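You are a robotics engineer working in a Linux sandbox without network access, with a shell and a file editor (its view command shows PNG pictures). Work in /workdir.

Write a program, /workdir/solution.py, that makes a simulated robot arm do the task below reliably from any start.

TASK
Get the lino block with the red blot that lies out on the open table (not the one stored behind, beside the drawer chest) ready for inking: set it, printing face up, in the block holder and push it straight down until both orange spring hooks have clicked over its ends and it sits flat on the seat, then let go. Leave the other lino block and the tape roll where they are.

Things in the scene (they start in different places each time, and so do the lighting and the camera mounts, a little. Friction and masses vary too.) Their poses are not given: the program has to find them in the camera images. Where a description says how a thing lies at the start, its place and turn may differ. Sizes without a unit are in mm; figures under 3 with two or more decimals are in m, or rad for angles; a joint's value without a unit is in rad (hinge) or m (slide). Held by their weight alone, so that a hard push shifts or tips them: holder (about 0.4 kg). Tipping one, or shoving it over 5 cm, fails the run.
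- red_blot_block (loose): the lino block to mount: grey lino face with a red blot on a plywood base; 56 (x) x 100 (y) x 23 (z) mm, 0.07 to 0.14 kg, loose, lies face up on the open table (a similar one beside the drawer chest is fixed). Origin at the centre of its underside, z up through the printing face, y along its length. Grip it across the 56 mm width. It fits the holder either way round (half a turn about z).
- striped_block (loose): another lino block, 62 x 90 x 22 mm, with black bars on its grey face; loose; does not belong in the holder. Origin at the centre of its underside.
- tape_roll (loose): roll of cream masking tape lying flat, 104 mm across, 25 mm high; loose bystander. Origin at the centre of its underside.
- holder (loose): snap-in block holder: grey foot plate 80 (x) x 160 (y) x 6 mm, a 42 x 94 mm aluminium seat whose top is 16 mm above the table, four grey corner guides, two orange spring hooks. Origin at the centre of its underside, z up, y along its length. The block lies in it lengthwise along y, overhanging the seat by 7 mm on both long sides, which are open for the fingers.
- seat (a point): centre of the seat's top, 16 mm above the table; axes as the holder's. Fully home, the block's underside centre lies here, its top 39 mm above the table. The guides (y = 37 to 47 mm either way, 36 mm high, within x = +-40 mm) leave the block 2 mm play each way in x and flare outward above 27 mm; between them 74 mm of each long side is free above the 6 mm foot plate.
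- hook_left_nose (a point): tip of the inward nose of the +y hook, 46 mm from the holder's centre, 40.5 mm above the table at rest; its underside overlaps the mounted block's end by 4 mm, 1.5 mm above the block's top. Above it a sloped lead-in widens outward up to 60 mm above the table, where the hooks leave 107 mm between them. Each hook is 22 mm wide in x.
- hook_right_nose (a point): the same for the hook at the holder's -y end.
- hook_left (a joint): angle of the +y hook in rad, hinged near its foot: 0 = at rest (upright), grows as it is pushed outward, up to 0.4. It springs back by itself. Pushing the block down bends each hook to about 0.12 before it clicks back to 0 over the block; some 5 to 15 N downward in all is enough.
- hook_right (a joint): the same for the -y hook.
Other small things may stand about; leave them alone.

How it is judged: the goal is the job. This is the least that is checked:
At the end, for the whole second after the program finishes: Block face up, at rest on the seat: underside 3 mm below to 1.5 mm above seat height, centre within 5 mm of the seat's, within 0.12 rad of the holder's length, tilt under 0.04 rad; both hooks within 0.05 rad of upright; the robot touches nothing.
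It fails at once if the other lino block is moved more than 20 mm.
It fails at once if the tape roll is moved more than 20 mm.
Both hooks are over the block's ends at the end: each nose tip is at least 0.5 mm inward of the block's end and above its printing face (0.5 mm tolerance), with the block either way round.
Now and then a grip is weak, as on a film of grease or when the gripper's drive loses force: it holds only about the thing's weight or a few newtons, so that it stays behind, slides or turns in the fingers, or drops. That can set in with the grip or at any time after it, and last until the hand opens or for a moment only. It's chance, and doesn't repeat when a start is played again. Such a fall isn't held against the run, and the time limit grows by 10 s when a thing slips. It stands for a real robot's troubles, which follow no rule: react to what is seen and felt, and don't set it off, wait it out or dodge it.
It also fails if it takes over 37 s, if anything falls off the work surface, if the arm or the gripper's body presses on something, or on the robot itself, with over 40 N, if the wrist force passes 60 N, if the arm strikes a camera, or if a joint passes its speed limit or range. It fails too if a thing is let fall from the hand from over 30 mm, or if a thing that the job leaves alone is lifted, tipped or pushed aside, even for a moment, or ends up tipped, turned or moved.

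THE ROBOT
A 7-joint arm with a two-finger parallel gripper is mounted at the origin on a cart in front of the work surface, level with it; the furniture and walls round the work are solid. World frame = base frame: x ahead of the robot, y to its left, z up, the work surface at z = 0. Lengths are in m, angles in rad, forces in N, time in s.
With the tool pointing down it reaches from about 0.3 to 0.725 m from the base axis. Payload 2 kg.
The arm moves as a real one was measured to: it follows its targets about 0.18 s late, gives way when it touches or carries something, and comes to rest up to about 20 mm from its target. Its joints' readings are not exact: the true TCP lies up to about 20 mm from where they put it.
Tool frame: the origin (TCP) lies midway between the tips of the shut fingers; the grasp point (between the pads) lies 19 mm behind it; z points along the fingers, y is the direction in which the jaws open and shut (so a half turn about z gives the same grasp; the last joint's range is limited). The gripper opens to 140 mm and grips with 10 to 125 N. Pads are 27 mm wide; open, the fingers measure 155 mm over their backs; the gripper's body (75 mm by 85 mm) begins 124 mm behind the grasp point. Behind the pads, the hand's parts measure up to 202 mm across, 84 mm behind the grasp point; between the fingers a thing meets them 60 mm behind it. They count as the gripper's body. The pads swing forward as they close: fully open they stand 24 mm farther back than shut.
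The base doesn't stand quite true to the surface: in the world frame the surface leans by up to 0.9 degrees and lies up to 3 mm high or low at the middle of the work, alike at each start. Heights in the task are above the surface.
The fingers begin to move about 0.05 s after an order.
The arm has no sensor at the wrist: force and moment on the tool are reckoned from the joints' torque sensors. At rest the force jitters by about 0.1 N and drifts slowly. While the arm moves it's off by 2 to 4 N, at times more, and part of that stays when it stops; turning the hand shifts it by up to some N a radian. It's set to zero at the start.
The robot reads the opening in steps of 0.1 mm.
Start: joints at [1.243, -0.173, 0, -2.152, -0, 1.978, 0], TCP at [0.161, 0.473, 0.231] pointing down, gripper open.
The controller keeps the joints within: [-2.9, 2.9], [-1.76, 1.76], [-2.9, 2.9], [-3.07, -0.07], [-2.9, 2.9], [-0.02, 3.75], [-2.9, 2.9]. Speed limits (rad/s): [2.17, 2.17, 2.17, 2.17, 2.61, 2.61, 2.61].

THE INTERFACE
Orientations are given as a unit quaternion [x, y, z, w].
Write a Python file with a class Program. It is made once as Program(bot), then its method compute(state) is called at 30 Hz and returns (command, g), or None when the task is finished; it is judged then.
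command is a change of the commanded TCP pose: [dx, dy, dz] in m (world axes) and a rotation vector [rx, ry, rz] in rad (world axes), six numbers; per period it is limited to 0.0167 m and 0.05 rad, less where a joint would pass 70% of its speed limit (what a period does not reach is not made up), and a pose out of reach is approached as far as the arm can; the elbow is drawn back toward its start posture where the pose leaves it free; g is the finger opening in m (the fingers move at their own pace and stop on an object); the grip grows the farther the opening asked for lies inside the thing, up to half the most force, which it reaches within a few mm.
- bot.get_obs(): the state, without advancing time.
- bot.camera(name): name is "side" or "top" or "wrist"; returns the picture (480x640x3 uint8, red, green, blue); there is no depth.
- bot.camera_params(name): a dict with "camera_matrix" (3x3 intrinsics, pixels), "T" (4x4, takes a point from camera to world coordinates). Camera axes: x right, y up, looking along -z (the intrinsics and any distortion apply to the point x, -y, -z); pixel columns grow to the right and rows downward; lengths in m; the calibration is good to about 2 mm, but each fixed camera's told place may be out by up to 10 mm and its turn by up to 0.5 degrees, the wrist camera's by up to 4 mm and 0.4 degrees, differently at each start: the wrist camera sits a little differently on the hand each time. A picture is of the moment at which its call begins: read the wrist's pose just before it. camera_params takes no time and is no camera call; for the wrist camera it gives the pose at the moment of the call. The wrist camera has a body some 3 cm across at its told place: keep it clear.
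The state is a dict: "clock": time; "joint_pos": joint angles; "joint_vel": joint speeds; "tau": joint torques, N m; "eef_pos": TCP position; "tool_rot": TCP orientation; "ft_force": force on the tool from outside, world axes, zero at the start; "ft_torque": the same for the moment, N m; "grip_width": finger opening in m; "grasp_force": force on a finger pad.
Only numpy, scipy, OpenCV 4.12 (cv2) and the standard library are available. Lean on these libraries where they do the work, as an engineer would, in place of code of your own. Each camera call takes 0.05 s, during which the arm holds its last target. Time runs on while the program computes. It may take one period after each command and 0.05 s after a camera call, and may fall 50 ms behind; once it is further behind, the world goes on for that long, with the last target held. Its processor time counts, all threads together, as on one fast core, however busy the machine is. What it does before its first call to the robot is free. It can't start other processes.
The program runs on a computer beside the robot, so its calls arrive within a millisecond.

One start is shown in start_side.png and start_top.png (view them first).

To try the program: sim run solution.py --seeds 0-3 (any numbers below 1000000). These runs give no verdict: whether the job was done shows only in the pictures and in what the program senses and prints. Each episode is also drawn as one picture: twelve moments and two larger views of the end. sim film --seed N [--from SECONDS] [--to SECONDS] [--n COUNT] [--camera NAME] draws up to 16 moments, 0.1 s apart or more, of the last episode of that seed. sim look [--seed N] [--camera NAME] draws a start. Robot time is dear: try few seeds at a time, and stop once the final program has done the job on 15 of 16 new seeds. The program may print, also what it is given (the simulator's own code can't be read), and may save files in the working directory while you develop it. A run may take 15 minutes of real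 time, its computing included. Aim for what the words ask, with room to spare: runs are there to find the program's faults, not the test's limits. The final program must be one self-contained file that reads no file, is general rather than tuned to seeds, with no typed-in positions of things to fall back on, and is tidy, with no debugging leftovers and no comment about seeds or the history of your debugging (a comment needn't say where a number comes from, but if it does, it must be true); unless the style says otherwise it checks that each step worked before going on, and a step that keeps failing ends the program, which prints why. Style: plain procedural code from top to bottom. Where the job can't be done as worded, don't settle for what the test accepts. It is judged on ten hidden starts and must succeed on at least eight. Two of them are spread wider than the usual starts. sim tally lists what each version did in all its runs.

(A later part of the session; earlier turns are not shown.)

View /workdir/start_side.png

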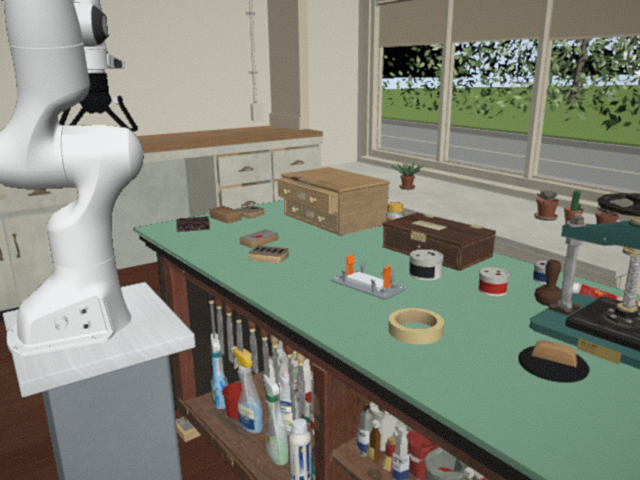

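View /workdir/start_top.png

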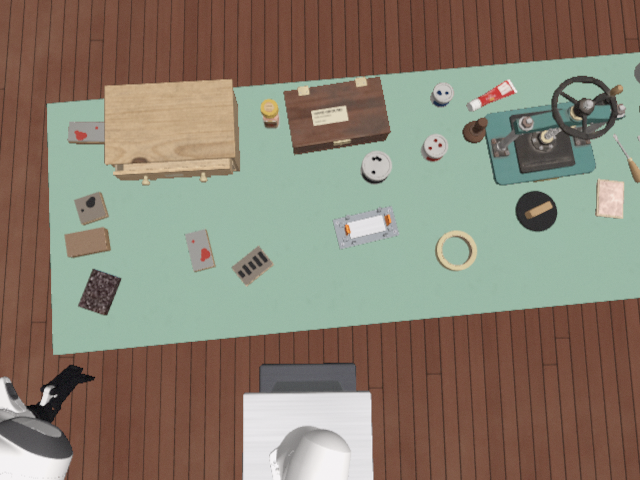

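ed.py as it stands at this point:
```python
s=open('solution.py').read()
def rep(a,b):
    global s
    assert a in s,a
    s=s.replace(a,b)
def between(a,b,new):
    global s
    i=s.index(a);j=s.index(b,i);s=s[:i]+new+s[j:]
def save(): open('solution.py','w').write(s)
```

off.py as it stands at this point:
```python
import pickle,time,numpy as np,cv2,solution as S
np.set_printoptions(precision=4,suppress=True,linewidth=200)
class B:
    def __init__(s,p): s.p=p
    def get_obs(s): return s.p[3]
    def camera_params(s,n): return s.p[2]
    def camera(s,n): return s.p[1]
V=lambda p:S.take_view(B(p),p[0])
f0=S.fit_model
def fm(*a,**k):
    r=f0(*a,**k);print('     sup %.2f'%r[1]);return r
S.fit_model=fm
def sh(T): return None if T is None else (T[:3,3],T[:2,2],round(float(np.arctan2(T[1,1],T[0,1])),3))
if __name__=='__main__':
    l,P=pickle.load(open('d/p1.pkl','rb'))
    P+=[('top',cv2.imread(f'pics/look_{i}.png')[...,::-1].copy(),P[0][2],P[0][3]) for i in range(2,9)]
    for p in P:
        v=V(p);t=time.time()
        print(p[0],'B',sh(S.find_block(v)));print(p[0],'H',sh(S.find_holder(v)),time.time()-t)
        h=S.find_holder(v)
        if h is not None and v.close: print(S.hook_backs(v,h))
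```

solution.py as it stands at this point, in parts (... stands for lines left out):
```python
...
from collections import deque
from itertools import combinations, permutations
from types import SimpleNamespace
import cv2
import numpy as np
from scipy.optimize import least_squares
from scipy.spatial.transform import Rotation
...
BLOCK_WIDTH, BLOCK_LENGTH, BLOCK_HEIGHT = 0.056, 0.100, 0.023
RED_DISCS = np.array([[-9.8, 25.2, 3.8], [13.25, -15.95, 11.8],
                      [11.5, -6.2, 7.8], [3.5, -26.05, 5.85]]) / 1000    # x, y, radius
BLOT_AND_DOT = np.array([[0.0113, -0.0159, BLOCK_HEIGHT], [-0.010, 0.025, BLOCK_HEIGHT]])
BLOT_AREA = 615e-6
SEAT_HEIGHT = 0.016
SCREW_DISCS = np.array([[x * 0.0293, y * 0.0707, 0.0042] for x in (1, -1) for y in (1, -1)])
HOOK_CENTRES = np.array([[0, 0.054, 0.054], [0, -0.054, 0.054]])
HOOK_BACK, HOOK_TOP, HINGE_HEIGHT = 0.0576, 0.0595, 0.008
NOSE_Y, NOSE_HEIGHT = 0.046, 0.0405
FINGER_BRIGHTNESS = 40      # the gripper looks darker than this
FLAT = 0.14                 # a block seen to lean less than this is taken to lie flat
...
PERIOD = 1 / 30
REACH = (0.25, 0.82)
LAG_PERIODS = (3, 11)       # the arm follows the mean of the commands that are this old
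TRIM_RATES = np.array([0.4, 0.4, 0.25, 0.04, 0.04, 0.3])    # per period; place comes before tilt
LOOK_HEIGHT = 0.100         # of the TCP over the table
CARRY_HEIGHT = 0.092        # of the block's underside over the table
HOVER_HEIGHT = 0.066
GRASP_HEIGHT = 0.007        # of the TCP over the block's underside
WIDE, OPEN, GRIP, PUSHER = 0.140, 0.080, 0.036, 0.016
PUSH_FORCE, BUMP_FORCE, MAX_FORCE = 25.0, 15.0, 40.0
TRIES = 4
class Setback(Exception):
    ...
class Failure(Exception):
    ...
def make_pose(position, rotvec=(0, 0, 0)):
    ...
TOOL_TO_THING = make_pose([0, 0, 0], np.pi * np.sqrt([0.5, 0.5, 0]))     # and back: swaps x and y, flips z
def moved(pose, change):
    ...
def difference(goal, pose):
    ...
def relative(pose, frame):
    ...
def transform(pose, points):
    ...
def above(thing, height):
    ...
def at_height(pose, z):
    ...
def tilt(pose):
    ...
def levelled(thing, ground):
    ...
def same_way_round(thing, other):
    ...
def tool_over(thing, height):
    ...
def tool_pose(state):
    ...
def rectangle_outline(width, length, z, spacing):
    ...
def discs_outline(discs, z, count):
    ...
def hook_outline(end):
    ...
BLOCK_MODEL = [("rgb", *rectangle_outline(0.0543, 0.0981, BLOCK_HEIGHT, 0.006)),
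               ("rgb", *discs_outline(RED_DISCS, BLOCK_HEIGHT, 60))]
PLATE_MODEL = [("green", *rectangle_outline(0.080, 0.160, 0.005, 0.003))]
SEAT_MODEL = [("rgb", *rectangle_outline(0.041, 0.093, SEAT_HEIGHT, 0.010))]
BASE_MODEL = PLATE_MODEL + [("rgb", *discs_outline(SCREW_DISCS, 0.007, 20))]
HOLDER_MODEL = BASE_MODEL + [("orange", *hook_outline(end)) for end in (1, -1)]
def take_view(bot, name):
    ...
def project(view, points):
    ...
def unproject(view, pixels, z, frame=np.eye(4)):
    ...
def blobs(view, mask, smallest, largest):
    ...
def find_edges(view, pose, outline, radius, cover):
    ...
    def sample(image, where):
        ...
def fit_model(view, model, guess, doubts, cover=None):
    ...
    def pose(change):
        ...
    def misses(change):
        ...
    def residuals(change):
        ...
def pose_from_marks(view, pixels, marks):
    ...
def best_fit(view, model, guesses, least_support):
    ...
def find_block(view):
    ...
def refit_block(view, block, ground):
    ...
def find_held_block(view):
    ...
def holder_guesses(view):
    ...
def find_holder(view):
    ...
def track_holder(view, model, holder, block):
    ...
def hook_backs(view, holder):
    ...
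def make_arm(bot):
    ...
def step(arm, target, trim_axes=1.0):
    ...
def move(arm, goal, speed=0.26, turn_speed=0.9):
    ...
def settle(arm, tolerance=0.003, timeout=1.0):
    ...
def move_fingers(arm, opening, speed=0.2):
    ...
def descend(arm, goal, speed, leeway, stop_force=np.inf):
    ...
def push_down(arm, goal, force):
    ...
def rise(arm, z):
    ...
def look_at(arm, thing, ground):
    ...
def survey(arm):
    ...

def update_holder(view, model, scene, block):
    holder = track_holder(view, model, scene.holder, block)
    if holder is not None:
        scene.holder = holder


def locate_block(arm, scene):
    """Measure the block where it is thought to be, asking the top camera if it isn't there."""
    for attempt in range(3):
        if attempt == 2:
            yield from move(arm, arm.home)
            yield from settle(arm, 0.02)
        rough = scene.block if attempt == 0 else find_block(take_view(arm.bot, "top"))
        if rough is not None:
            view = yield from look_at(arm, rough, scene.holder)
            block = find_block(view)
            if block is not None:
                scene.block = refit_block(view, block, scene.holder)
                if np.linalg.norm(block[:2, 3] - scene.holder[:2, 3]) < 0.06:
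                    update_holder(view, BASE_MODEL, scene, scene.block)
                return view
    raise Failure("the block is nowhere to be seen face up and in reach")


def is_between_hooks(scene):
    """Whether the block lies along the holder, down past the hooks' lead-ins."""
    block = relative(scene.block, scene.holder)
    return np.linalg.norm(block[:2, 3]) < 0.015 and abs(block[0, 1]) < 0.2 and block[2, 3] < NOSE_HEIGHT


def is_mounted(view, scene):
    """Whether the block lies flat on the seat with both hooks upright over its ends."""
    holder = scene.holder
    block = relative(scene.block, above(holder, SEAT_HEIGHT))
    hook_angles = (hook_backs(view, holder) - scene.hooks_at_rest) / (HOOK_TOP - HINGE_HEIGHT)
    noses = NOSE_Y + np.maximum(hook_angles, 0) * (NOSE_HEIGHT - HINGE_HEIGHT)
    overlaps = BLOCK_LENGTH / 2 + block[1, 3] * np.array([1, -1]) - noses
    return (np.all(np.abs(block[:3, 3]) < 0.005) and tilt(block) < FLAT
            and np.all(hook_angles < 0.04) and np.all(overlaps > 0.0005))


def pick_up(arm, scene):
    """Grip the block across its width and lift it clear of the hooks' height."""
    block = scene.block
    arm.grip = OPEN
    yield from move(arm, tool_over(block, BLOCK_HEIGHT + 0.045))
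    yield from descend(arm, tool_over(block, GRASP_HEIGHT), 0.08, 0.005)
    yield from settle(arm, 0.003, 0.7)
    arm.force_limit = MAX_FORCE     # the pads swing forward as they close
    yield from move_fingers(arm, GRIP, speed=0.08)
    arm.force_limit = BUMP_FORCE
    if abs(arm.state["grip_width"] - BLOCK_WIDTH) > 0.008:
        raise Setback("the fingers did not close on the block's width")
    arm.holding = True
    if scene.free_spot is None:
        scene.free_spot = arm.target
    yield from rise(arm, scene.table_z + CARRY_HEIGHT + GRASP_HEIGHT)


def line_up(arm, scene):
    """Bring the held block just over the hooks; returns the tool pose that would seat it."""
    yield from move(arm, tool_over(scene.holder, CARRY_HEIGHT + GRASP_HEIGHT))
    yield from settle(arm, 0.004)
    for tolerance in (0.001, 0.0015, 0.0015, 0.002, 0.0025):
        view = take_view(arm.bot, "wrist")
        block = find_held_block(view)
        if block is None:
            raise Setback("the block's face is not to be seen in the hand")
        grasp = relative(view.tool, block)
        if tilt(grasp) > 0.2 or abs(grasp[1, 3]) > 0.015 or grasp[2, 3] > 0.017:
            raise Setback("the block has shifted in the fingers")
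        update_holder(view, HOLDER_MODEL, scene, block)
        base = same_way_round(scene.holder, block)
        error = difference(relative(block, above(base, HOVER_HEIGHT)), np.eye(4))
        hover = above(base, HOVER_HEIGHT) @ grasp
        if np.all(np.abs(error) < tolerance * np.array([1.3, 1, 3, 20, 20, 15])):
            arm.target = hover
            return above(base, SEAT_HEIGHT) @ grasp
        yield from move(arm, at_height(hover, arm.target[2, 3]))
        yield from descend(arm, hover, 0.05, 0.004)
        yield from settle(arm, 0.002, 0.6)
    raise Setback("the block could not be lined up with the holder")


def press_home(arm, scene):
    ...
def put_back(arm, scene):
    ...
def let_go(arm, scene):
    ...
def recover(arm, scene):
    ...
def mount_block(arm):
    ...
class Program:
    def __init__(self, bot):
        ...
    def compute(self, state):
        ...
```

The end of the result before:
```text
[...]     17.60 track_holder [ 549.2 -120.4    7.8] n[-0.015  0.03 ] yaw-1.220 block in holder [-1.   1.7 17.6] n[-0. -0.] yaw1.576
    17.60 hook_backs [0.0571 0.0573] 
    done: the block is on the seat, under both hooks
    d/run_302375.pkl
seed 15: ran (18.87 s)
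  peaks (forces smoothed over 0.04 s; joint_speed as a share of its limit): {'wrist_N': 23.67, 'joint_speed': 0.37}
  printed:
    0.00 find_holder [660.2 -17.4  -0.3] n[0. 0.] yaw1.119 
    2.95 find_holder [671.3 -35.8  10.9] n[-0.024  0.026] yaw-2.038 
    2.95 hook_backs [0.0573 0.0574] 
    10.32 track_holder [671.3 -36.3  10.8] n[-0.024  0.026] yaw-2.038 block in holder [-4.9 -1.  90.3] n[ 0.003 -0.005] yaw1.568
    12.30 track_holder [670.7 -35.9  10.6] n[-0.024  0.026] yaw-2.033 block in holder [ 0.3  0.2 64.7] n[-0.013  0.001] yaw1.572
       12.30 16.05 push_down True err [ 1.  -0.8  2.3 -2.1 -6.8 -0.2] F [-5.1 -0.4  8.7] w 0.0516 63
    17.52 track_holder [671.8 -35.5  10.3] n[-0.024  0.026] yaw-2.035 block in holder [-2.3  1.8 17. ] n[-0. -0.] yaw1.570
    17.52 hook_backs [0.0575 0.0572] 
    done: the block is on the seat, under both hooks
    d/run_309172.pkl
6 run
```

```bash
cd /workdir; python3 - <<'E'
from ed import *
between("def locate_block","def is_between_hooks",'''def locate_block(arm, scene):
    """Measure the block from right above it, asking the top camera if it isn't where expected."""
    rough, misses = scene.block, 0
    for _ in range(5):
        block = None
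        if rough is not None:
            view = yield from look_at(arm, rough, scene.holder)
            block = find_block(view)
        if block is None:
            misses += 1
            if misses > 2:
                break
            if misses == 2:     # the arm may be hiding it
                yield from move(arm, arm.home)
                yield from settle(arm, 0.02)
            rough = find_block(take_view(arm.bot, "top"))
        elif np.linalg.norm(block[:2, 3] - rough[:2, 3]) > 0.035:
            rough = block
        else:
            scene.block = refit_block(view, block, scene.holder)
            if np.linalg.norm(block[:2, 3] - scene.holder[:2, 3]) < 0.1:
                update_holder(view, BASE_MODEL, scene, scene.block)
            return view
    raise Failure("the block is nowhere to be seen face up and in reach")


''')
rep("def pick_up(",'''def check_grasp(arm):
    """Make sure that the block sits well in the hand; returns the picture and the block's pose."""
    view = take_view(arm.bot, "wrist")
    block = find_held_block(view)
    if block is None:
        raise Setback("the block's face is not to be seen in the hand")
    grasp = relative(view.tool, block)
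    if tilt(grasp) > 0.2 or abs(grasp[1, 3]) > 0.015 or grasp[2, 3] > 0.017:
        raise Setback("the block has shifted in the fingers")
    return view, block


def pick_up(''')
between('''        view = take_view(arm.bot, "wrist")\n        block = find_held''',"        update_holder(view, HOLDER",'''        view, block = check_grasp(arm)
        grasp = relative(view.tool, block)
''')
rep("scene.table_z + CARRY_HEIGHT + GRASP_HEIGHT)\n","scene.table_z + CARRY_HEIGHT + GRASP_HEIGHT)\n    check_grasp(arm)\n")
rep("return above(base, SEAT_HEIGHT) @ grasp","return at_height(hover, hover[2, 3] - HOVER_HEIGHT + SEAT_HEIGHT)")
save()
E
cat > inj.py <<'E'

PH={}
def mark(n):
    f=globals()[n]
    def g(arm,*a,**k):
        PH.setdefault(n,arm.state['clock']);return (yield from f(arm,*a,**k))
    globals()[n]=g
for n in('rise','line_up','push_down'):mark(n)
P1=Program
class Program(P1):
    def __init__(s,b): PH.clear();P1.__init__(s,b);s.over=False;s.g=.0545
    def compute(s,st):
        r=P1.compute(s,st);ph,dt,kind,val=FAULT
        if r is None or s.over or ph not in PH or st['clock']<PH[ph]+dt: return r
        if r[1]>.056 or (kind=='open' and st['clock']>PH[ph]+dt+val): s.over=True;return r
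        if kind=='open': return r[0],.060
        s.g+=np.clip((st['grasp_force']-val)*1e-5,-1e-4,2e-4)
        return r[0],s.g
E
t(){ (cat solution.py tail.py inj.py; echo "FAULT=$2") > devf.py; sim run devf.py --seeds $1 | grep -v "refit\|move_fing\|find_holder\|hook_b"; }
t 10 "('line_up',1.0,'open',.3)"; t 11 "('push_down',0,'weak',1.0)"; t 14 "('line_up',2.6,'open',.3)"
```

```text
seed 10: ran (26.2 s)
  peaks (forces smoothed over 0.04 s; joint_speed as a share of its limit): {'wrist_N': 22.51, 'joint_speed': 0.38}
  printed:
    0.00 find_block [444.6 436.6  -0.4] n[0. 0.] yaw-2.273 tool in block [240.2 155.4 229.3] n[-0.001  0.004] yaw-2.767
    5.43 find_block [462.5 430.3   2.9] n[-0.019  0.045] yaw-2.282 tool in block [ -5.5  12.  101.2] n[ 0.011 -0.023] yaw-3.061
    9.05 find_block [466.7 429.9  90.4] n[-0.056  0.019] yaw-2.280 tool in block [ 2.3 -0.7  7.8] n[0.009 0.016] yaw3.139
    9.05 find_held_block [466.2 429.6  91. ] n[-0.039  0.025] yaw-2.281 tool in block [ 2.2 -1.1  7.1] n[0. 0.] yaw3.139
    10.5 s: the block slipped out of the fingers
    11.90 find_block [472.7 182.5  18.4] n[-0.037 -0.007] yaw-2.106 tool in block [-55.9  49.4  87.2] n[-0.001  0.039] yaw-3.052
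    12.88 find_block [472.9 181.1  24.2] n[-0.023  0.025] yaw-2.104 tool in block [ 0.9 -0.  81.9] n[-0.002  0.002] yaw-3.071
    15.90 find_block [480.  180.8  85.6] n[-0.052  0.023] yaw-2.108 tool in block [2.3 0.6 7. ] n[0.017 0.011] yaw3.139
    15.90 find_held_block [479.5 180.8  85.9] n[-0.032  0.023] yaw-2.108 tool in block [2.  0.4 6.7] n[0. 0.] yaw3.139
    18.45 find_block [ 535.7 -155.4   95.5] n[-0.042  0.04 ] yaw-1.927 tool in block [2.4 0.4 6.3] n[0.024 0.003] yaw3.139
    18.45 find_held_block [ 535.2 -155.2   95.2] n[-0.019  0.034] yaw-1.927 tool in block [2.  0.4 6.6] n[0. 0.] yaw3.138
    18.45 track_holder [ 533.3 -156.9    5.7] n[-0.017  0.03 ] yaw-1.930 block in holder [-3.6 -0.3 89.4] n[ 0.003 -0.003] yaw1.574
    20.13 find_block [ 532.5 -155.    72.8] n[-0.025  0.036] yaw-1.929 tool in block [2.4 0.2 6. ] n[ 0.02  -0.003] yaw3.139
    20.13 find_held_block [ 532.1 -154.7   72.2] n[-0.007  0.026] yaw-1.929 tool in block [2.  0.4 6.5] n[ 0. -0.] yaw3.139
    20.13 track_holder [ 532.9 -156.5    5.4] n[-0.017  0.029] yaw-1.927 block in holder [-0.3 -0.  66.8] n[-0.011 -0.   ] yaw1.570
       20.13 23.48 push_down True err [  2.7  -1.    3.1  -0.6 -11.9   4.2] F [-3.2 -0.7  5.4] w 0.0520 63
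    24.85 find_block [ 534.7 -158.8   25.9] n[-0.024  0.071] yaw-1.928 tool in block [ 3.6  0.5 85.4] n[ 0.008 -0.042] yaw-3.104
    24.85 track_holder [ 533.8 -155.3    5.6] n[-0.017  0.029] yaw-1.928 block in holder [-2.   2.2 17.8] n[-0. -0.] yaw1.572
    done: the block is on the seat, under both hooks
    d/run_316143.pkl
seed 10 drawn, picture: /workdir/pics/film_22_10.png
1 run
seed 11: ran (22.7 s, 0.05 s of it while the program computed)
  peaks (forces smoothed over 0.04 s; joint_speed as a share of its limit): {'wrist_N': 23.92, 'joint_speed': 0.58}
  printed:
    0.00 find_block [374.5 179.7  -0.8] n[0. 0.] yaw0.141 tool in block [-320.6 -170.1  229.8] n[ 0.004 -0.002] yaw1.102
    4.58 find_block [402.  180.9   2.6] n[-0.024  0.027] yaw0.133 tool in block [ 13.4  -7.4 102.5] n[ 0.008 -0.001] yaw0.087
    7.93 find_block [405.3 181.5  90. ] n[-0.056  0.042] yaw0.124 tool in block [2.  1.7 6.1] n[-0.023 -0.021] yaw-0.004
    7.93 find_held_block [404.6 181.9  90.7] n[-0.033  0.021] yaw0.124 tool in block [2.4 2.2 5.4] n[ 0. -0.] yaw-0.004
    9.72 find_block [538.  -61.5  94.6] n[-0.046  0.011] yaw1.082 tool in block [2.4 1.3 6.8] n[-0.015 -0.03 ] yaw-0.002
    9.72 find_held_block [537.3 -62.2  95.9] n[-0.018  0.03 ] yaw1.082 tool in block [2.5 2.1 5.5] n[ 0. -0.] yaw-0.003
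    9.72 track_holder [541.9 -63.8   5. ] n[-0.017  0.021] yaw-2.050 block in holder [ 2.6  1.7 91. ] n[ 0.006 -0.008] yaw-1.581
    11.70 find_block [544.5 -62.2  69.8] n[-0.01   0.007] yaw1.093 tool in block [2.6 1.7 6.2] n[-0.    -0.015] yaw-0.004
    11.70 find_held_block [544.3 -62.7  70.6] n[-0.003  0.02 ] yaw1.093 tool in block [2.5 2.2 5.4] n[ 0. -0.] yaw-0.004
    11.70 track_holder [541.5 -63.6   5. ] n[-0.016  0.021] yaw-2.051 block in holder [-3.7 -1.4 65.6] n[-0.012 -0.005] yaw-1.568
    12.45 find_block [541.5 -61.1  69.2] n[-0.02  -0.001] yaw1.091 tool in block [2.5 1.6 6.4] n[-0.004 -0.02 ] yaw-0.004
    12.45 find_held_block [541.2 -61.7  70.2] n[-0.007  0.015] yaw1.091 tool in block [2.5 2.2 5.4] n[ 0. -0.] yaw-0.004
    12.45 track_holder [541.5 -63.6   5. ] n[-0.016  0.021] yaw-2.051 block in holder [-0.4 -0.8 65.2] n[-0.011  0.001] yaw-1.570
       12.45 15.00 push_down True err [  2.4  -0.9  15.   -0.1 -21.1   5.2] F [-0.2 -3.1  6.5] w 0.0573 3
    16.37 find_block [541.2 -63.   28.9] n[ 0.279 -0.156] yaw1.090 tool in block [-29.    3.9  76. ] n[ 0.346 -0.015] yaw0.032
    16.37 track_holder [541.6 -64.6   4.9] n[-0.016  0.021] yaw-2.051 block in holder [ 0.5 -1.  24. ] n[-0.342  0.02 ] yaw-1.572
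       17.45 20.12 push_down True err [ 0.5  0.1  5.4 -0.7 -0.5 -0.6] F [-2.2  0.6  5.5] w 0.0160 2
    21.35 find_block [543.6 -65.9  23.5] n[0.002 0.045] yaw1.089 tool in block [-6.1 -3.4 82.4] n[0.011 0.033] yaw0.054
    21.35 track_holder [542.2 -64.5   5. ] n[-0.016  0.021] yaw-2.053 block in holder [-2.3 -0.1 17. ] n[-0. -0.] yaw-1.570
    done: the block is on the seat, under both hooks
    d/run_301952.pkl
seed 11 drawn, picture: /workdir/pics/film_23_11.png
1 run
seed 14: ran (26.52 s)
  peaks (forces smoothed over 0.04 s; joint_speed as a share of its limit): {'wrist_N': 23.93, 'joint_speed': 0.63}
  printed:
    0.00 find_block [518.9 256.7  -0.3] n[0. 0.] yaw-0.860 tool in block [ 130.2 -397.6  229.3] n[0.004 0.002] yaw2.103
    5.10 find_block [535.8 240.2   7.1] n[-0.05   0.036] yaw-0.881 tool in block [ 4.2  3.9 97.4] n[ 0.011 -0.022] yaw-3.052
    8.65 find_block [534.5 244.5  90.2] n[-0.046 -0.004] yaw-0.884 tool in block [-1.2  2.5  9.5] n[0.027 0.005] yaw3.139
    8.65 find_held_block [534.1 244.1  90. ] n[-0.029  0.017] yaw-0.884 tool in block [-1.6  2.5  9.8] n[0. 0.] yaw3.139
    10.83 find_block [ 547.6 -112.5   96. ] n[-0.043  0.026] yaw-1.217 tool in block [-1.2  2.3  9. ] n[ 0.027 -0.002] yaw3.140
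    10.83 find_held_block [ 546.9 -112.6   95.2] n[-0.017  0.033] yaw-1.217 tool in block [-1.6  2.6  9.9] n[0. 0.] yaw3.140
    10.83 track_holder [ 549.2 -120.3    8. ] n[-0.016  0.03 ] yaw-1.220 block in holder [-0.8 -5.1 87.5] n[-0.    -0.003] yaw1.574
    11.7 s: the block slipped out of the fingers
    13.15 find_block [ 550.2 -124.5   51. ] n[-0.105  0.272] yaw-1.225 tool in block [-3.7  8.6 57.5] n[-0.017 -0.262] yaw-3.083
    13.15 track_holder [ 549.1 -120.6    8.1] n[-0.016  0.03 ] yaw-1.220 block in holder [ 0.2  5.5 42.8] n[ 0.    -0.259] yaw1.567
    16.50 find_block [ 554.9 -124.5   81.5] n[-0.154  0.268] yaw-1.247 tool in block [-0.9  4.6  6.5] n[ 0.032 -0.005] yaw-3.139
    16.50 find_held_block [ 554.2 -124.7   80.5] n[-0.122  0.274] yaw-1.245 tool in block [-1.5  5.   7.5] n[ 0. -0.] yaw-3.140
    17.82 find_block [ 547.5 -111.8   97.2] n[-0.043  0.03 ] yaw-1.217 tool in block [-1.2  5.   7.4] n[0.023 0.001] yaw-3.138
    17.82 find_held_block [ 547.  -111.9   96.8] n[-0.022  0.039] yaw-1.216 tool in block [-1.6  5.1  7.9] n[ 0. -0.] yaw-3.139
    17.82 track_holder [ 549.7 -121.6    8.1] n[-0.016  0.03 ] yaw-1.219 block in holder [-1.2 -7.1 89. ] n[ 0.003 -0.011] yaw1.573
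    19.80 find_block [ 552.3 -120.3   75.4] n[-0.025  0.019] yaw-1.219 tool in block [-1.2  5.1  7.6] n[0.024 0.003] yaw-3.138
    19.80 find_held_block [ 551.8 -120.5   75.1] n[-0.004  0.03 ] yaw-1.219 tool in block [-1.6  5.1  7.9] n[ 0. -0.] yaw-3.138
    19.80 track_holder [ 549.4 -121.6    7.8] n[-0.015  0.03 ] yaw-1.217 block in holder [-2.9  2.  67.3] n[-0.011  0.004] yaw1.570
    20.52 find_block [ 550.6 -120.3   72. ] n[-0.026  0.032] yaw-1.218 tool in block [-1.2  4.7  6.8] n[ 0.018 -0.009] yaw-3.137
    20.52 find_held_block [ 550.  -120.    71.1] n[-0.006  0.029] yaw-1.217 tool in block [-1.6  5.1  7.8] n[ 0. -0.] yaw-3.138
    20.52 track_holder [ 549.4 -121.4    7.7] n[-0.015  0.029] yaw-1.220 block in holder [-1.2  1.  63.4] n[-0.009  0.003] yaw1.574
       20.52 23.57 push_down True err [ 0.4 -0.   1.4  0.3 -4.8  3.4] F [-2.   1.1  5.9] w 0.0517 64
    25.17 find_block [ 550.  -122.2   27.2] n[-0.036  0.055] yaw-1.225 tool in block [ 0.5 -2.7 82.3] n[ 0.003 -0.032] yaw-3.090
    25.17 track_holder [ 549.6 -121.7    7.8] n[-0.015  0.029] yaw-1.220 block in holder [ 0.1  0.2 17.6] n[-0. -0.] yaw1.566
    done: the block is on the seat, under both hooks
    d/run_302375.pkl
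seed 14 drawn, picture: /workdir/pics/film_24_14.png
1 run
```

```bash
cd /workdir; t(){ (cat solution.py tail.py inj.py; echo "FAULT=$2") | sed "$3" > devf.py; sim run devf.py --seeds $1 | grep -v "refit\|move_fing\|find_holder\|hook_b"; }
t 13 "('rise',0.3,'weak',1.0)" 's/descend(arm, tool_over(block, GRASP_HEIGHT)/descend(arm, tool_over(block@make_pose([0,.008*(scene.free_spot is None),0]), GRASP_HEIGHT)/'; t 12 "('line_up',2.15,'open',.3)" ""
```

```text
seed 13: ran (28.7 s)
  peaks (forces smoothed over 0.04 s; joint_speed as a share of its limit): {'wrist_N': 27.31, 'joint_speed': 0.37}
  printed:
    0.00 find_block [496.6 423.9  -0.1] n[0. 0.] yaw1.086 tool in block [-320.  -112.8  229.1] n[ 0.001 -0.004] yaw0.157
    5.33 find_block [495.8 413.1   5.6] n[-0.03   0.034] yaw1.069 tool in block [  3.9 -10.1  99.9] n[-0.017  0.007] yaw0.090
    8.92 find_block [499.8 419.6   4.9] n[-0.024  0.029] yaw1.102 tool in block [ 3.6  1.5 97.9] n[-0.     0.013] yaw-0.035
    8.92 find_held_block [500.  420.    4.2] n[-0.029  0.017] yaw1.102 tool in block [ 3.6  2.3 98.6] n[-0.  0.] yaw-0.035
    8.9 s: the block has shifted in the fingers
       10.33 12.63 push_down True err [ 1.4  0.2  8.2 -1.8 -2.   1.1] F [-0.2 -0.5  5.9] w 0.0549 3
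    14.13 find_block [503.3 419.    6.1] n[-0.024  0.034] yaw1.100 tool in block [ -3.1  -5.1 105.4] n[-0.003  0.012] yaw0.009
    17.75 find_block [504.  421.9  93.3] n[-0.075  0.012] yaw1.095 tool in block [ 2.7 -1.   8.1] n[-0.036 -0.028] yaw0.001
    17.75 find_held_block [502.9 421.5  94.1] n[-0.03  0.02] yaw1.095 tool in block [ 3.2 -0.4  7.3] n[-0. -0.] yaw-0.001
    20.37 find_block [577.8 -27.3  98.4] n[-0.028  0.011] yaw1.323 tool in block [ 3.  -0.9  7.9] n[-0.019 -0.015] yaw-0.001
    20.37 find_held_block [577.3 -27.6  98.9] n[-0.006  0.021] yaw1.323 tool in block [ 3.2 -0.5  7.5] n[-0. -0.] yaw-0.002
    20.37 track_holder [580.8 -34.5   9.2] n[-0.012  0.03 ] yaw-1.820 block in holder [ 3.3 -3.5 89.9] n[-0.008  0.007] yaw-1.569
    22.02 find_block [582.1 -32.5  72.7] n[-0.026  0.012] yaw1.329 tool in block [ 3.1 -0.9  8. ] n[-0.015 -0.016] yaw-0.001
    22.02 find_held_block [581.7 -32.9  73.4] n[-0.007  0.023] yaw1.329 tool in block [ 3.2 -0.5  7.4] n[ 0. -0.] yaw-0.002
    22.02 track_holder [580.5 -34.    9. ] n[-0.012  0.03 ] yaw-1.819 block in holder [-2.1  0.3 64.4] n[-0.006  0.005] yaw-1.564
    22.53 find_block [581.1 -31.8  72.9] n[-0.032  0.012] yaw1.333 tool in block [ 3.  -0.9  8. ] n[-0.021 -0.017] yaw-0.000
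    22.53 find_held_block [580.6 -32.2  73.6] n[-0.007  0.024] yaw1.334 tool in block [ 3.2 -0.5  7.4] n[-0. -0.] yaw-0.001
    22.53 track_holder [580.6 -34.    8.9] n[-0.012  0.029] yaw-1.821 block in holder [-0.7 -0.1 64.7] n[-0.006  0.004] yaw-1.558
       22.53 25.85 push_down True err [ 1.8 -1.   2.1 -4.5 -7.6 -0.6] F [-0.5 -0.5  8.5] w 0.0516 63
    27.35 find_block [582.2 -35.4  26.6] n[-0.016  0.051] yaw1.318 tool in block [-5.6  0.6 87.3] n[0.004 0.026] yaw0.038
    27.35 track_holder [581.3 -33.4   9.1] n[-0.012  0.029] yaw-1.821 block in holder [-1.5  1.4 16.4] n[-0. -0.] yaw-1.573
    done: the block is on the seat, under both hooks
    d/run_327894.pkl
seed 13 drawn, picture: /workdir/pics/film_25_13.png
1 run
seed 12: ran (20.0 s)
  peaks (forces smoothed over 0.04 s; joint_speed as a share of its limit): {'wrist_N': 25.73, 'joint_speed': 0.39}
  printed:
    0.00 find_block [477.2 421.   -0.6] n[0. 0.] yaw-0.794 tool in block [ 189.1 -258.8  229.6] n[0.004 0.002] yaw2.037
    5.80 find_block [493.7 411.    7.8] n[-0.057  0.029] yaw-0.801 tool in block [ 11.1   8.8 101.7] n[ 0.019 -0.023] yaw-3.074
    9.48 find_block [492.6 414.5  99.1] n[-0.064  0.003] yaw-0.810 tool in block [0.3 3.  6.1] n[0.033 0.003] yaw3.140
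    9.48 find_held_block [492.  413.9  98.6] n[-0.042  0.028] yaw-0.809 tool in block [-0.3  3.   6.5] n[0. 0.] yaw3.139
    12.1 s: the block slipped out of the fingers
    12.90 find_block [ 570.9 -151.2   43. ] n[-0.116 -0.256] yaw-1.887 tool in block [ -6.2 -25.5  62.3] n[-0.013  0.288] yaw-3.127
    12.90 track_holder [ 571.5 -153.4   11.5] n[-0.021  0.031] yaw-1.904 block in holder [ 0.3 -1.2 31.5] n[-0.003  0.301] yaw1.578
       14.18 17.35 push_down True err [ 1.3 -0.3  0.6 -1.7 -4.5  0.9] F [-5.9  0.9  8.7] w 0.0160 4
    18.65 find_block [ 573.5 -156.2   30.2] n[-0.024  0.063] yaw-1.907 tool in block [ 5.   1.7 82.7] n[ 0.007 -0.028] yaw-3.092
    18.65 track_holder [ 571.9 -153.6   11.6] n[-0.021  0.031] yaw-1.905 block in holder [-2.6  1.4 16.6] n[ 0. -0.] yaw1.570
    done: the block is on the seat, under both hooks
    d/run_306258.pkl
seed 12 drawn, picture: /workdir/pics/film_26_12.png
1 run
```

```bash
cd /workdir; python3 - <<'E'
from ed import *
rep('''    if tilt(grasp) > 0.2''','''    if np.linalg.norm(grasp[:3, 3]) > BLOCK_LENGTH / 2:
        arm.holding = False
        raise Setback("the block has left the hand")
    if tilt(grasp) > 0.2''')
save()
E
for s in $(seq 100 139); do sim look --seed $s --camera top; done | sed 's/picture: //' > looks.txt
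cat > o4.py <<'E'
from off import *
sup=[]
def fm(*a,**k):
    r=f0(*a,**k);sup.append(round(float(r[1]),2));return r
S.fit_model=fm
P=pickle.load(open('d/p1.pkl','rb'))[1];I=[]
for i,f in enumerate(open('looks.txt').read().split()):
    im=cv2.imread(f);v=V(('top',im[...,::-1].copy(),P[0][2],P[0][3]));sup.clear();b=S.find_block(v);sb=sorted(sup)[-2:];sup.clear();h=S.find_holder(v)
    print(100+i,None if b is None else b[:2,3],sb,None if h is None else h[:2,3],sorted(sup)[-2:])
    for T in(b,h):
        if T is not None: cv2.circle(im,tuple(S.project(v,T[None,:3,3])[0].astype(int)),38,(255,0,0),1)
    I.append(cv2.resize(im[100:350,30:510],(384,200)))
cv2.imwrite('m.png',np.vstack([np.hstack(I[i:i+5]) for i in range(0,40,5)]))
E
python3 o4.py
```

View /workdir/m.png

```text
100 [0.4932 0.2583] [0.99] [ 0.5736 -0.1166] [0.96]
101 [0.4892 0.2449] [0.93] [ 0.4707 -0.1903] [0.83]
102 [0.4212 0.3526] [0.98] [ 0.3844 -0.2258] [0.99]
103 [0.4367 0.0386] [0.94] [ 0.4293 -0.219 ] [0.99]
104 [0.5095 0.0941] [0.99] [ 0.6227 -0.0258] [0.96]
105 [0.527  0.3743] [0.98] [ 0.4904 -0.1386] [0.99]
106 [0.5782 0.2172] [0.84] [ 0.459  -0.2618] [0.95]
107 [0.4088 0.4282] [0.94] [ 0.4469 -0.0848] [1.0]
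108 [0.4033 0.3471] [0.89] [ 0.5752 -0.0336] [0.97]
109 [0.4072 0.1973] [0.99] [ 0.5271 -0.0197] [0.96]
110 [0.5476 0.159 ] [0.89] [ 0.6045 -0.0304] [0.98]
111 [0.5881 0.1246] [0.93] [ 0.4401 -0.0909] [1.0]
112 [0.5081 0.0589] [0.95] [ 0.4393 -0.098 ] [1.0]
113 [0.5661 0.2589] [0.99] [ 0.5158 -0.24  ] [0.88]
114 [0.5144 0.1115] [0.91] [ 0.5403 -0.191 ] [0.97]
115 [0.4021 0.2972] [0.98] [ 0.4589 -0.0292] [1.0]
116 [0.5462 0.3886] [0.97] [ 0.5228 -0.1513] [0.98]
117 [0.4015 0.364 ] [0.99] [ 0.4381 -0.2009] [1.0]
118 [0.4032 0.3783] [0.95] [ 0.5451 -0.0166] [0.83]
119 [0.4107 0.1836] [0.96] [0.5284 0.0362] [0.87]
120 [0.4351 0.2558] [0.96] [ 0.4273 -0.1526] [0.99]
121 [0.5123 0.2833] [0.98] [ 0.5204 -0.1335] [0.68]
122 [0.5561 0.1858] [0.96] [ 0.4934 -0.0784] [0.98]
123 [0.542  0.4067] [0.94] [ 0.572  -0.0779] [0.98]
124 [0.5899 0.0905] [0.97] [ 0.4556 -0.1504] [0.99]
125 [0.4416 0.2008] [0.97] [ 0.5353 -0.1639] [0.97]
126 [0.4351 0.2641] [0.98] [ 0.5568 -0.098 ] [0.97]
127 [0.3958 0.1718] [0.96] [ 0.532  -0.2423] [0.98]
128 [0.5924 0.2737] [0.97] [ 0.6502 -0.0209] [0.98]
129 [0.4908 0.3462] [0.99] [ 0.4269 -0.08  ] [0.98]
130 [0.5289 0.2613] [0.91] [ 0.474  -0.2392] [0.97]
131 [0.5587 0.1227] [0.97] [ 0.5979 -0.1583] [0.97]
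132 [0.602  0.1929] [0.9] [ 0.5431 -0.0023] [0.94]
133 [0.4488 0.3508] [0.98] [ 0.5153 -0.1781] [0.83]
134 [0.3664 0.1444] [0.95] [ 0.4913 -0.1679] [0.99]
135 [0.4478 0.0733] [0.95] [ 0.5637 -0.1085] [0.78]
136 [0.5448 0.3626] [0.88] [ 0.5159 -0.2282] [0.9]
137 [0.5684 0.2407] [0.95] [ 0.57   -0.2267] [0.96]
138 [0.4364 0.45  ] [0.99] [ 0.4986 -0.1931] [0.98]
139 [0.5726 0.2753] [0.9] [ 0.4727 -0.0268] [0.91]
```

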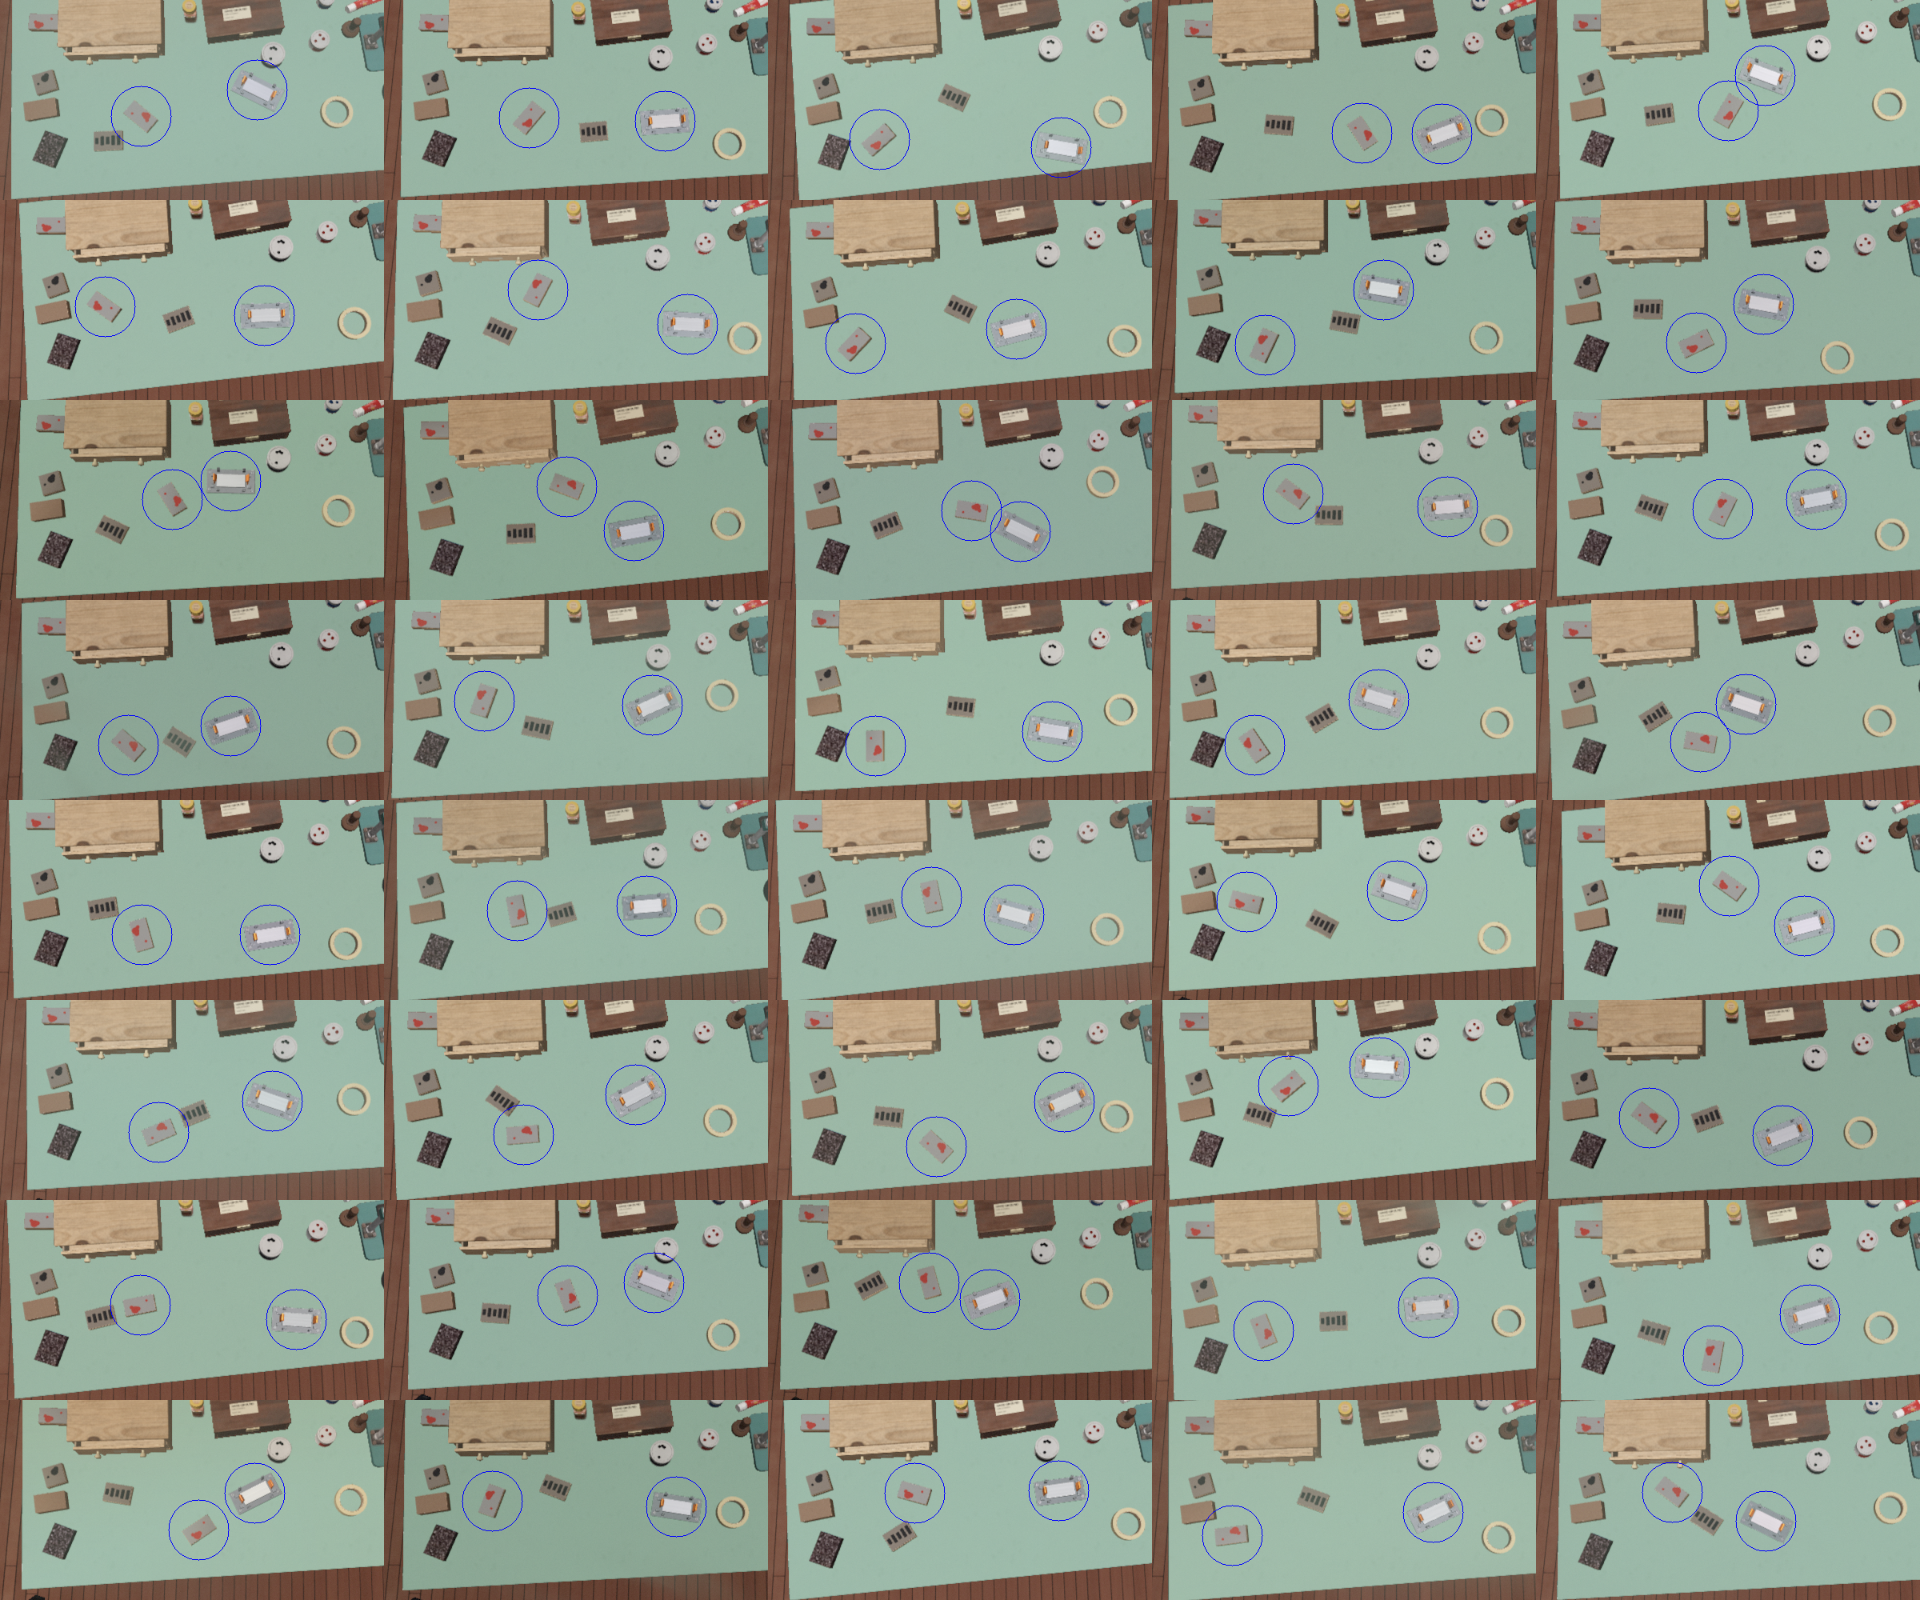

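```bash
cd /workdir; cat solution.py tail.py > dev.py; for s in 128 131 121; do sim run dev.py --seeds $s | grep -v "find_block\|refit\|find_held\|hook_b"; done
cat > o5.py <<'E'
from off import *
import glob
S.fit_model=f0
P=pickle.load(open('d/p1.pkl','rb'))[1]
tops=[('top',cv2.imread(f)[...,::-1].copy(),P[0][2],P[0][3]) for f in open('looks.txt').read().split()]
runs=[pickle.load(open(f,'rb'))[1] for f in glob.glob('d/run*')]
for name,g,o in(('dark',.65,0),('bright',1.3,0),('haze',.85,30),('warm',[1.08,1,.9],0),('cool',[.92,1,1.08],0),('green',[.97,1.04,.97],0)):
    m=lambda p:V((p[0],np.clip(p[1]*np.array(g)+o,0,255).astype(np.uint8),*p[2:]))
    print(name,'misses top',sum(S.find_block(m(p)) is None for p in tops),sum(S.find_holder(m(p)) is None for p in tops),'wrist',sum(S.find_holder(m(r[1])) is None for r in runs),[sum(S.find_block(m(r[i])) is None for r in runs) for i in(2,-2,-1)],len(runs))
E
python3 o5.py
```

```text
seed 128: ran (23.65 s)
  peaks (forces smoothed over 0.04 s; joint_speed as a share of its limit): {'wrist_N': 23.04, 'joint_speed': 0.41}
  printed:
    0.00 find_holder [661.9 -30.1   0.1] n[0. 0.] yaw1.483 
    3.02 find_holder [667.8 -48.3   8.6] n[-0.023  0.037] yaw-1.682 
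       6.92 7.48 move_fingers None err [ 0.6  0.6  1.9  0.3 -1.  -0.6] F [-1.4 -0.4  3.3] w 0.0517 63
    8.0 s: the block slipped out of the fingers
       8.02 8.42 move_fingers None err [  5.6   2.5   9.8  13.9 -28.2  -3.9] F [-2.8 -0.3 -1.7] w 0.0800 0
       11.37 11.93 move_fingers None err [ 1.2  0.3  1.3 -3.8  2.2 -0.5] F [-2.1 -0.3 -0.2] w 0.0517 62
    15.12 track_holder [668.  -48.    8.5] n[-0.023  0.038] yaw-1.683 block in holder [ 1.  -6.3 89.1] n[-0.     0.007] yaw1.559
    16.80 track_holder [667.8 -47.6   8.2] n[-0.023  0.037] yaw-1.683 block in holder [-2.9  0.4 64.7] n[-0.003  0.002] yaw1.576
    17.45 track_holder [667.9 -47.7   7.9] n[-0.023  0.037] yaw-1.682 block in holder [-0.4 -0.1 66. ] n[-0.002  0.002] yaw1.580
       17.45 20.77 push_down True err [ 1.3 -0.4  1.3 -2.2 -2.5 -0.1] F [-2.9  0.1  6. ] w 0.0517 63
       20.77 21.10 move_fingers None err [-2.4  1.5 -2.5  0.2  3.6  1.5] F [-0.3  0.3 -0. ] w 0.0800 0
    22.30 track_holder [668.5 -47.8   8.3] n[-0.023  0.037] yaw-1.683 block in holder [-0.8  0.7 17.1] n[-0. -0.] yaw1.564
    done: the block is on the seat, under both hooks
    d/run_316184.pkl
seed 128 drawn, picture: /workdir/pics/film_27_128.png
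1 run
seed 131: ran (17.82 s)
  peaks (forces smoothed over 0.04 s; joint_speed as a share of its limit): {'wrist_N': 24.33, 'joint_speed': 0.55}
  printed:
    0.00 find_holder [ 613.2 -149.2   -0.4] n[ 0. -0.] yaw1.223 
    3.22 find_holder [ 624.6 -167.4    9. ] n[-0.016  0.038] yaw-1.929 
       6.72 7.28 move_fingers None err [-0.1  0.7 -0.7 -0.1  0.5 -0.8] F [-0.8 -0.6  1.2] w 0.0520 62
    9.97 track_holder [ 624.8 -167.4    8.9] n[-0.015  0.038] yaw-1.925 block in holder [-0.7 -1.8 91.8] n[ 0.003 -0.012] yaw-1.580
    11.55 track_holder [ 624.4 -167.1    8.9] n[-0.015  0.038] yaw-1.926 block in holder [ 0.2 -0.1 65.8] n[-0.018 -0.003] yaw-1.567
       11.55 14.80 push_down True err [  2.9  -0.4   1.    2.5 -11.9   0.2] F [-1.5  0.3  6.9] w 0.0520 63
       14.80 15.13 move_fingers None err [-5.5  1.9 -5.7  7.8  2.7 -2.1] F [-0.5  0.3 -0.6] w 0.0800 0
    16.47 track_holder [ 625.6 -166.6    8.7] n[-0.015  0.038] yaw-1.927 block in holder [-2.1  0.5 16.2] n[ 0. -0.] yaw-1.572
    done: the block is on the seat, under both hooks
    d/run_293989.pkl
seed 131 drawn, picture: /workdir/pics/film_28_131.png
1 run
seed 121: ran (20.25 s)
  peaks (forces smoothed over 0.04 s; joint_speed as a share of its limit): {'wrist_N': 24.57, 'joint_speed': 0.7}
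  printed:
    0.00 find_holder [ 546.6 -167.2   -0.2] n[ 0. -0.] yaw-1.490 
    3.55 find_holder [ 557.3 -174.1    9.6] n[-0.01   0.031] yaw-1.497 
       7.98 8.55 move_fingers None err [ 0.5  0.5  0.5 -3.3  1.1 -1.1] F [0.1 0.4 1.6] w 0.0517 63
    12.33 track_holder [ 557.6 -174.2    9.3] n[-0.01  0.03] yaw-1.498 block in holder [ 0.2  2.3 90.4] n[0.003 0.002] yaw-1.568
    13.98 track_holder [ 557.4 -173.7    9.2] n[-0.01  0.03] yaw-1.496 block in holder [ 1.  -0.6 66.2] n[-0.003  0.012] yaw-1.567
       13.98 17.50 push_down True err [  3.   -0.6   3.1  -5.  -12.5  -1.2] F [-0.8 -1.5  5.5] w 0.0517 63
       17.50 17.83 move_fingers None err [-3.5  0.  -1.5 -1.3 -2.  -3.7] F [ 1.9 -2.4  0.2] w 0.0800 0
    18.90 track_holder [ 557.6 -172.8    9.3] n[-0.01  0.03] yaw-1.499 block in holder [-2.1  1.3 16.8] n[-0. -0.] yaw-1.573
    done: the block is on the seat, under both hooks
    d/run_288113.pkl
seed 121 drawn, picture: /workdir/pics/film_29_121.png
1 run
dark misses top 0 0 wrist 0 [0, 0, 0] 17
bright misses top 0 0 wrist 0 [0, 0, 0] 17
haze misses top 0 5 wrist 0 [0, 0, 0] 17
warm misses top 1 0 wrist 0 [0, 0, 0] 17
cool misses top 0 5 wrist 0 [0, 0, 0] 17
green misses top 8 5 wrist 2 [0, 0, 0] 17
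```

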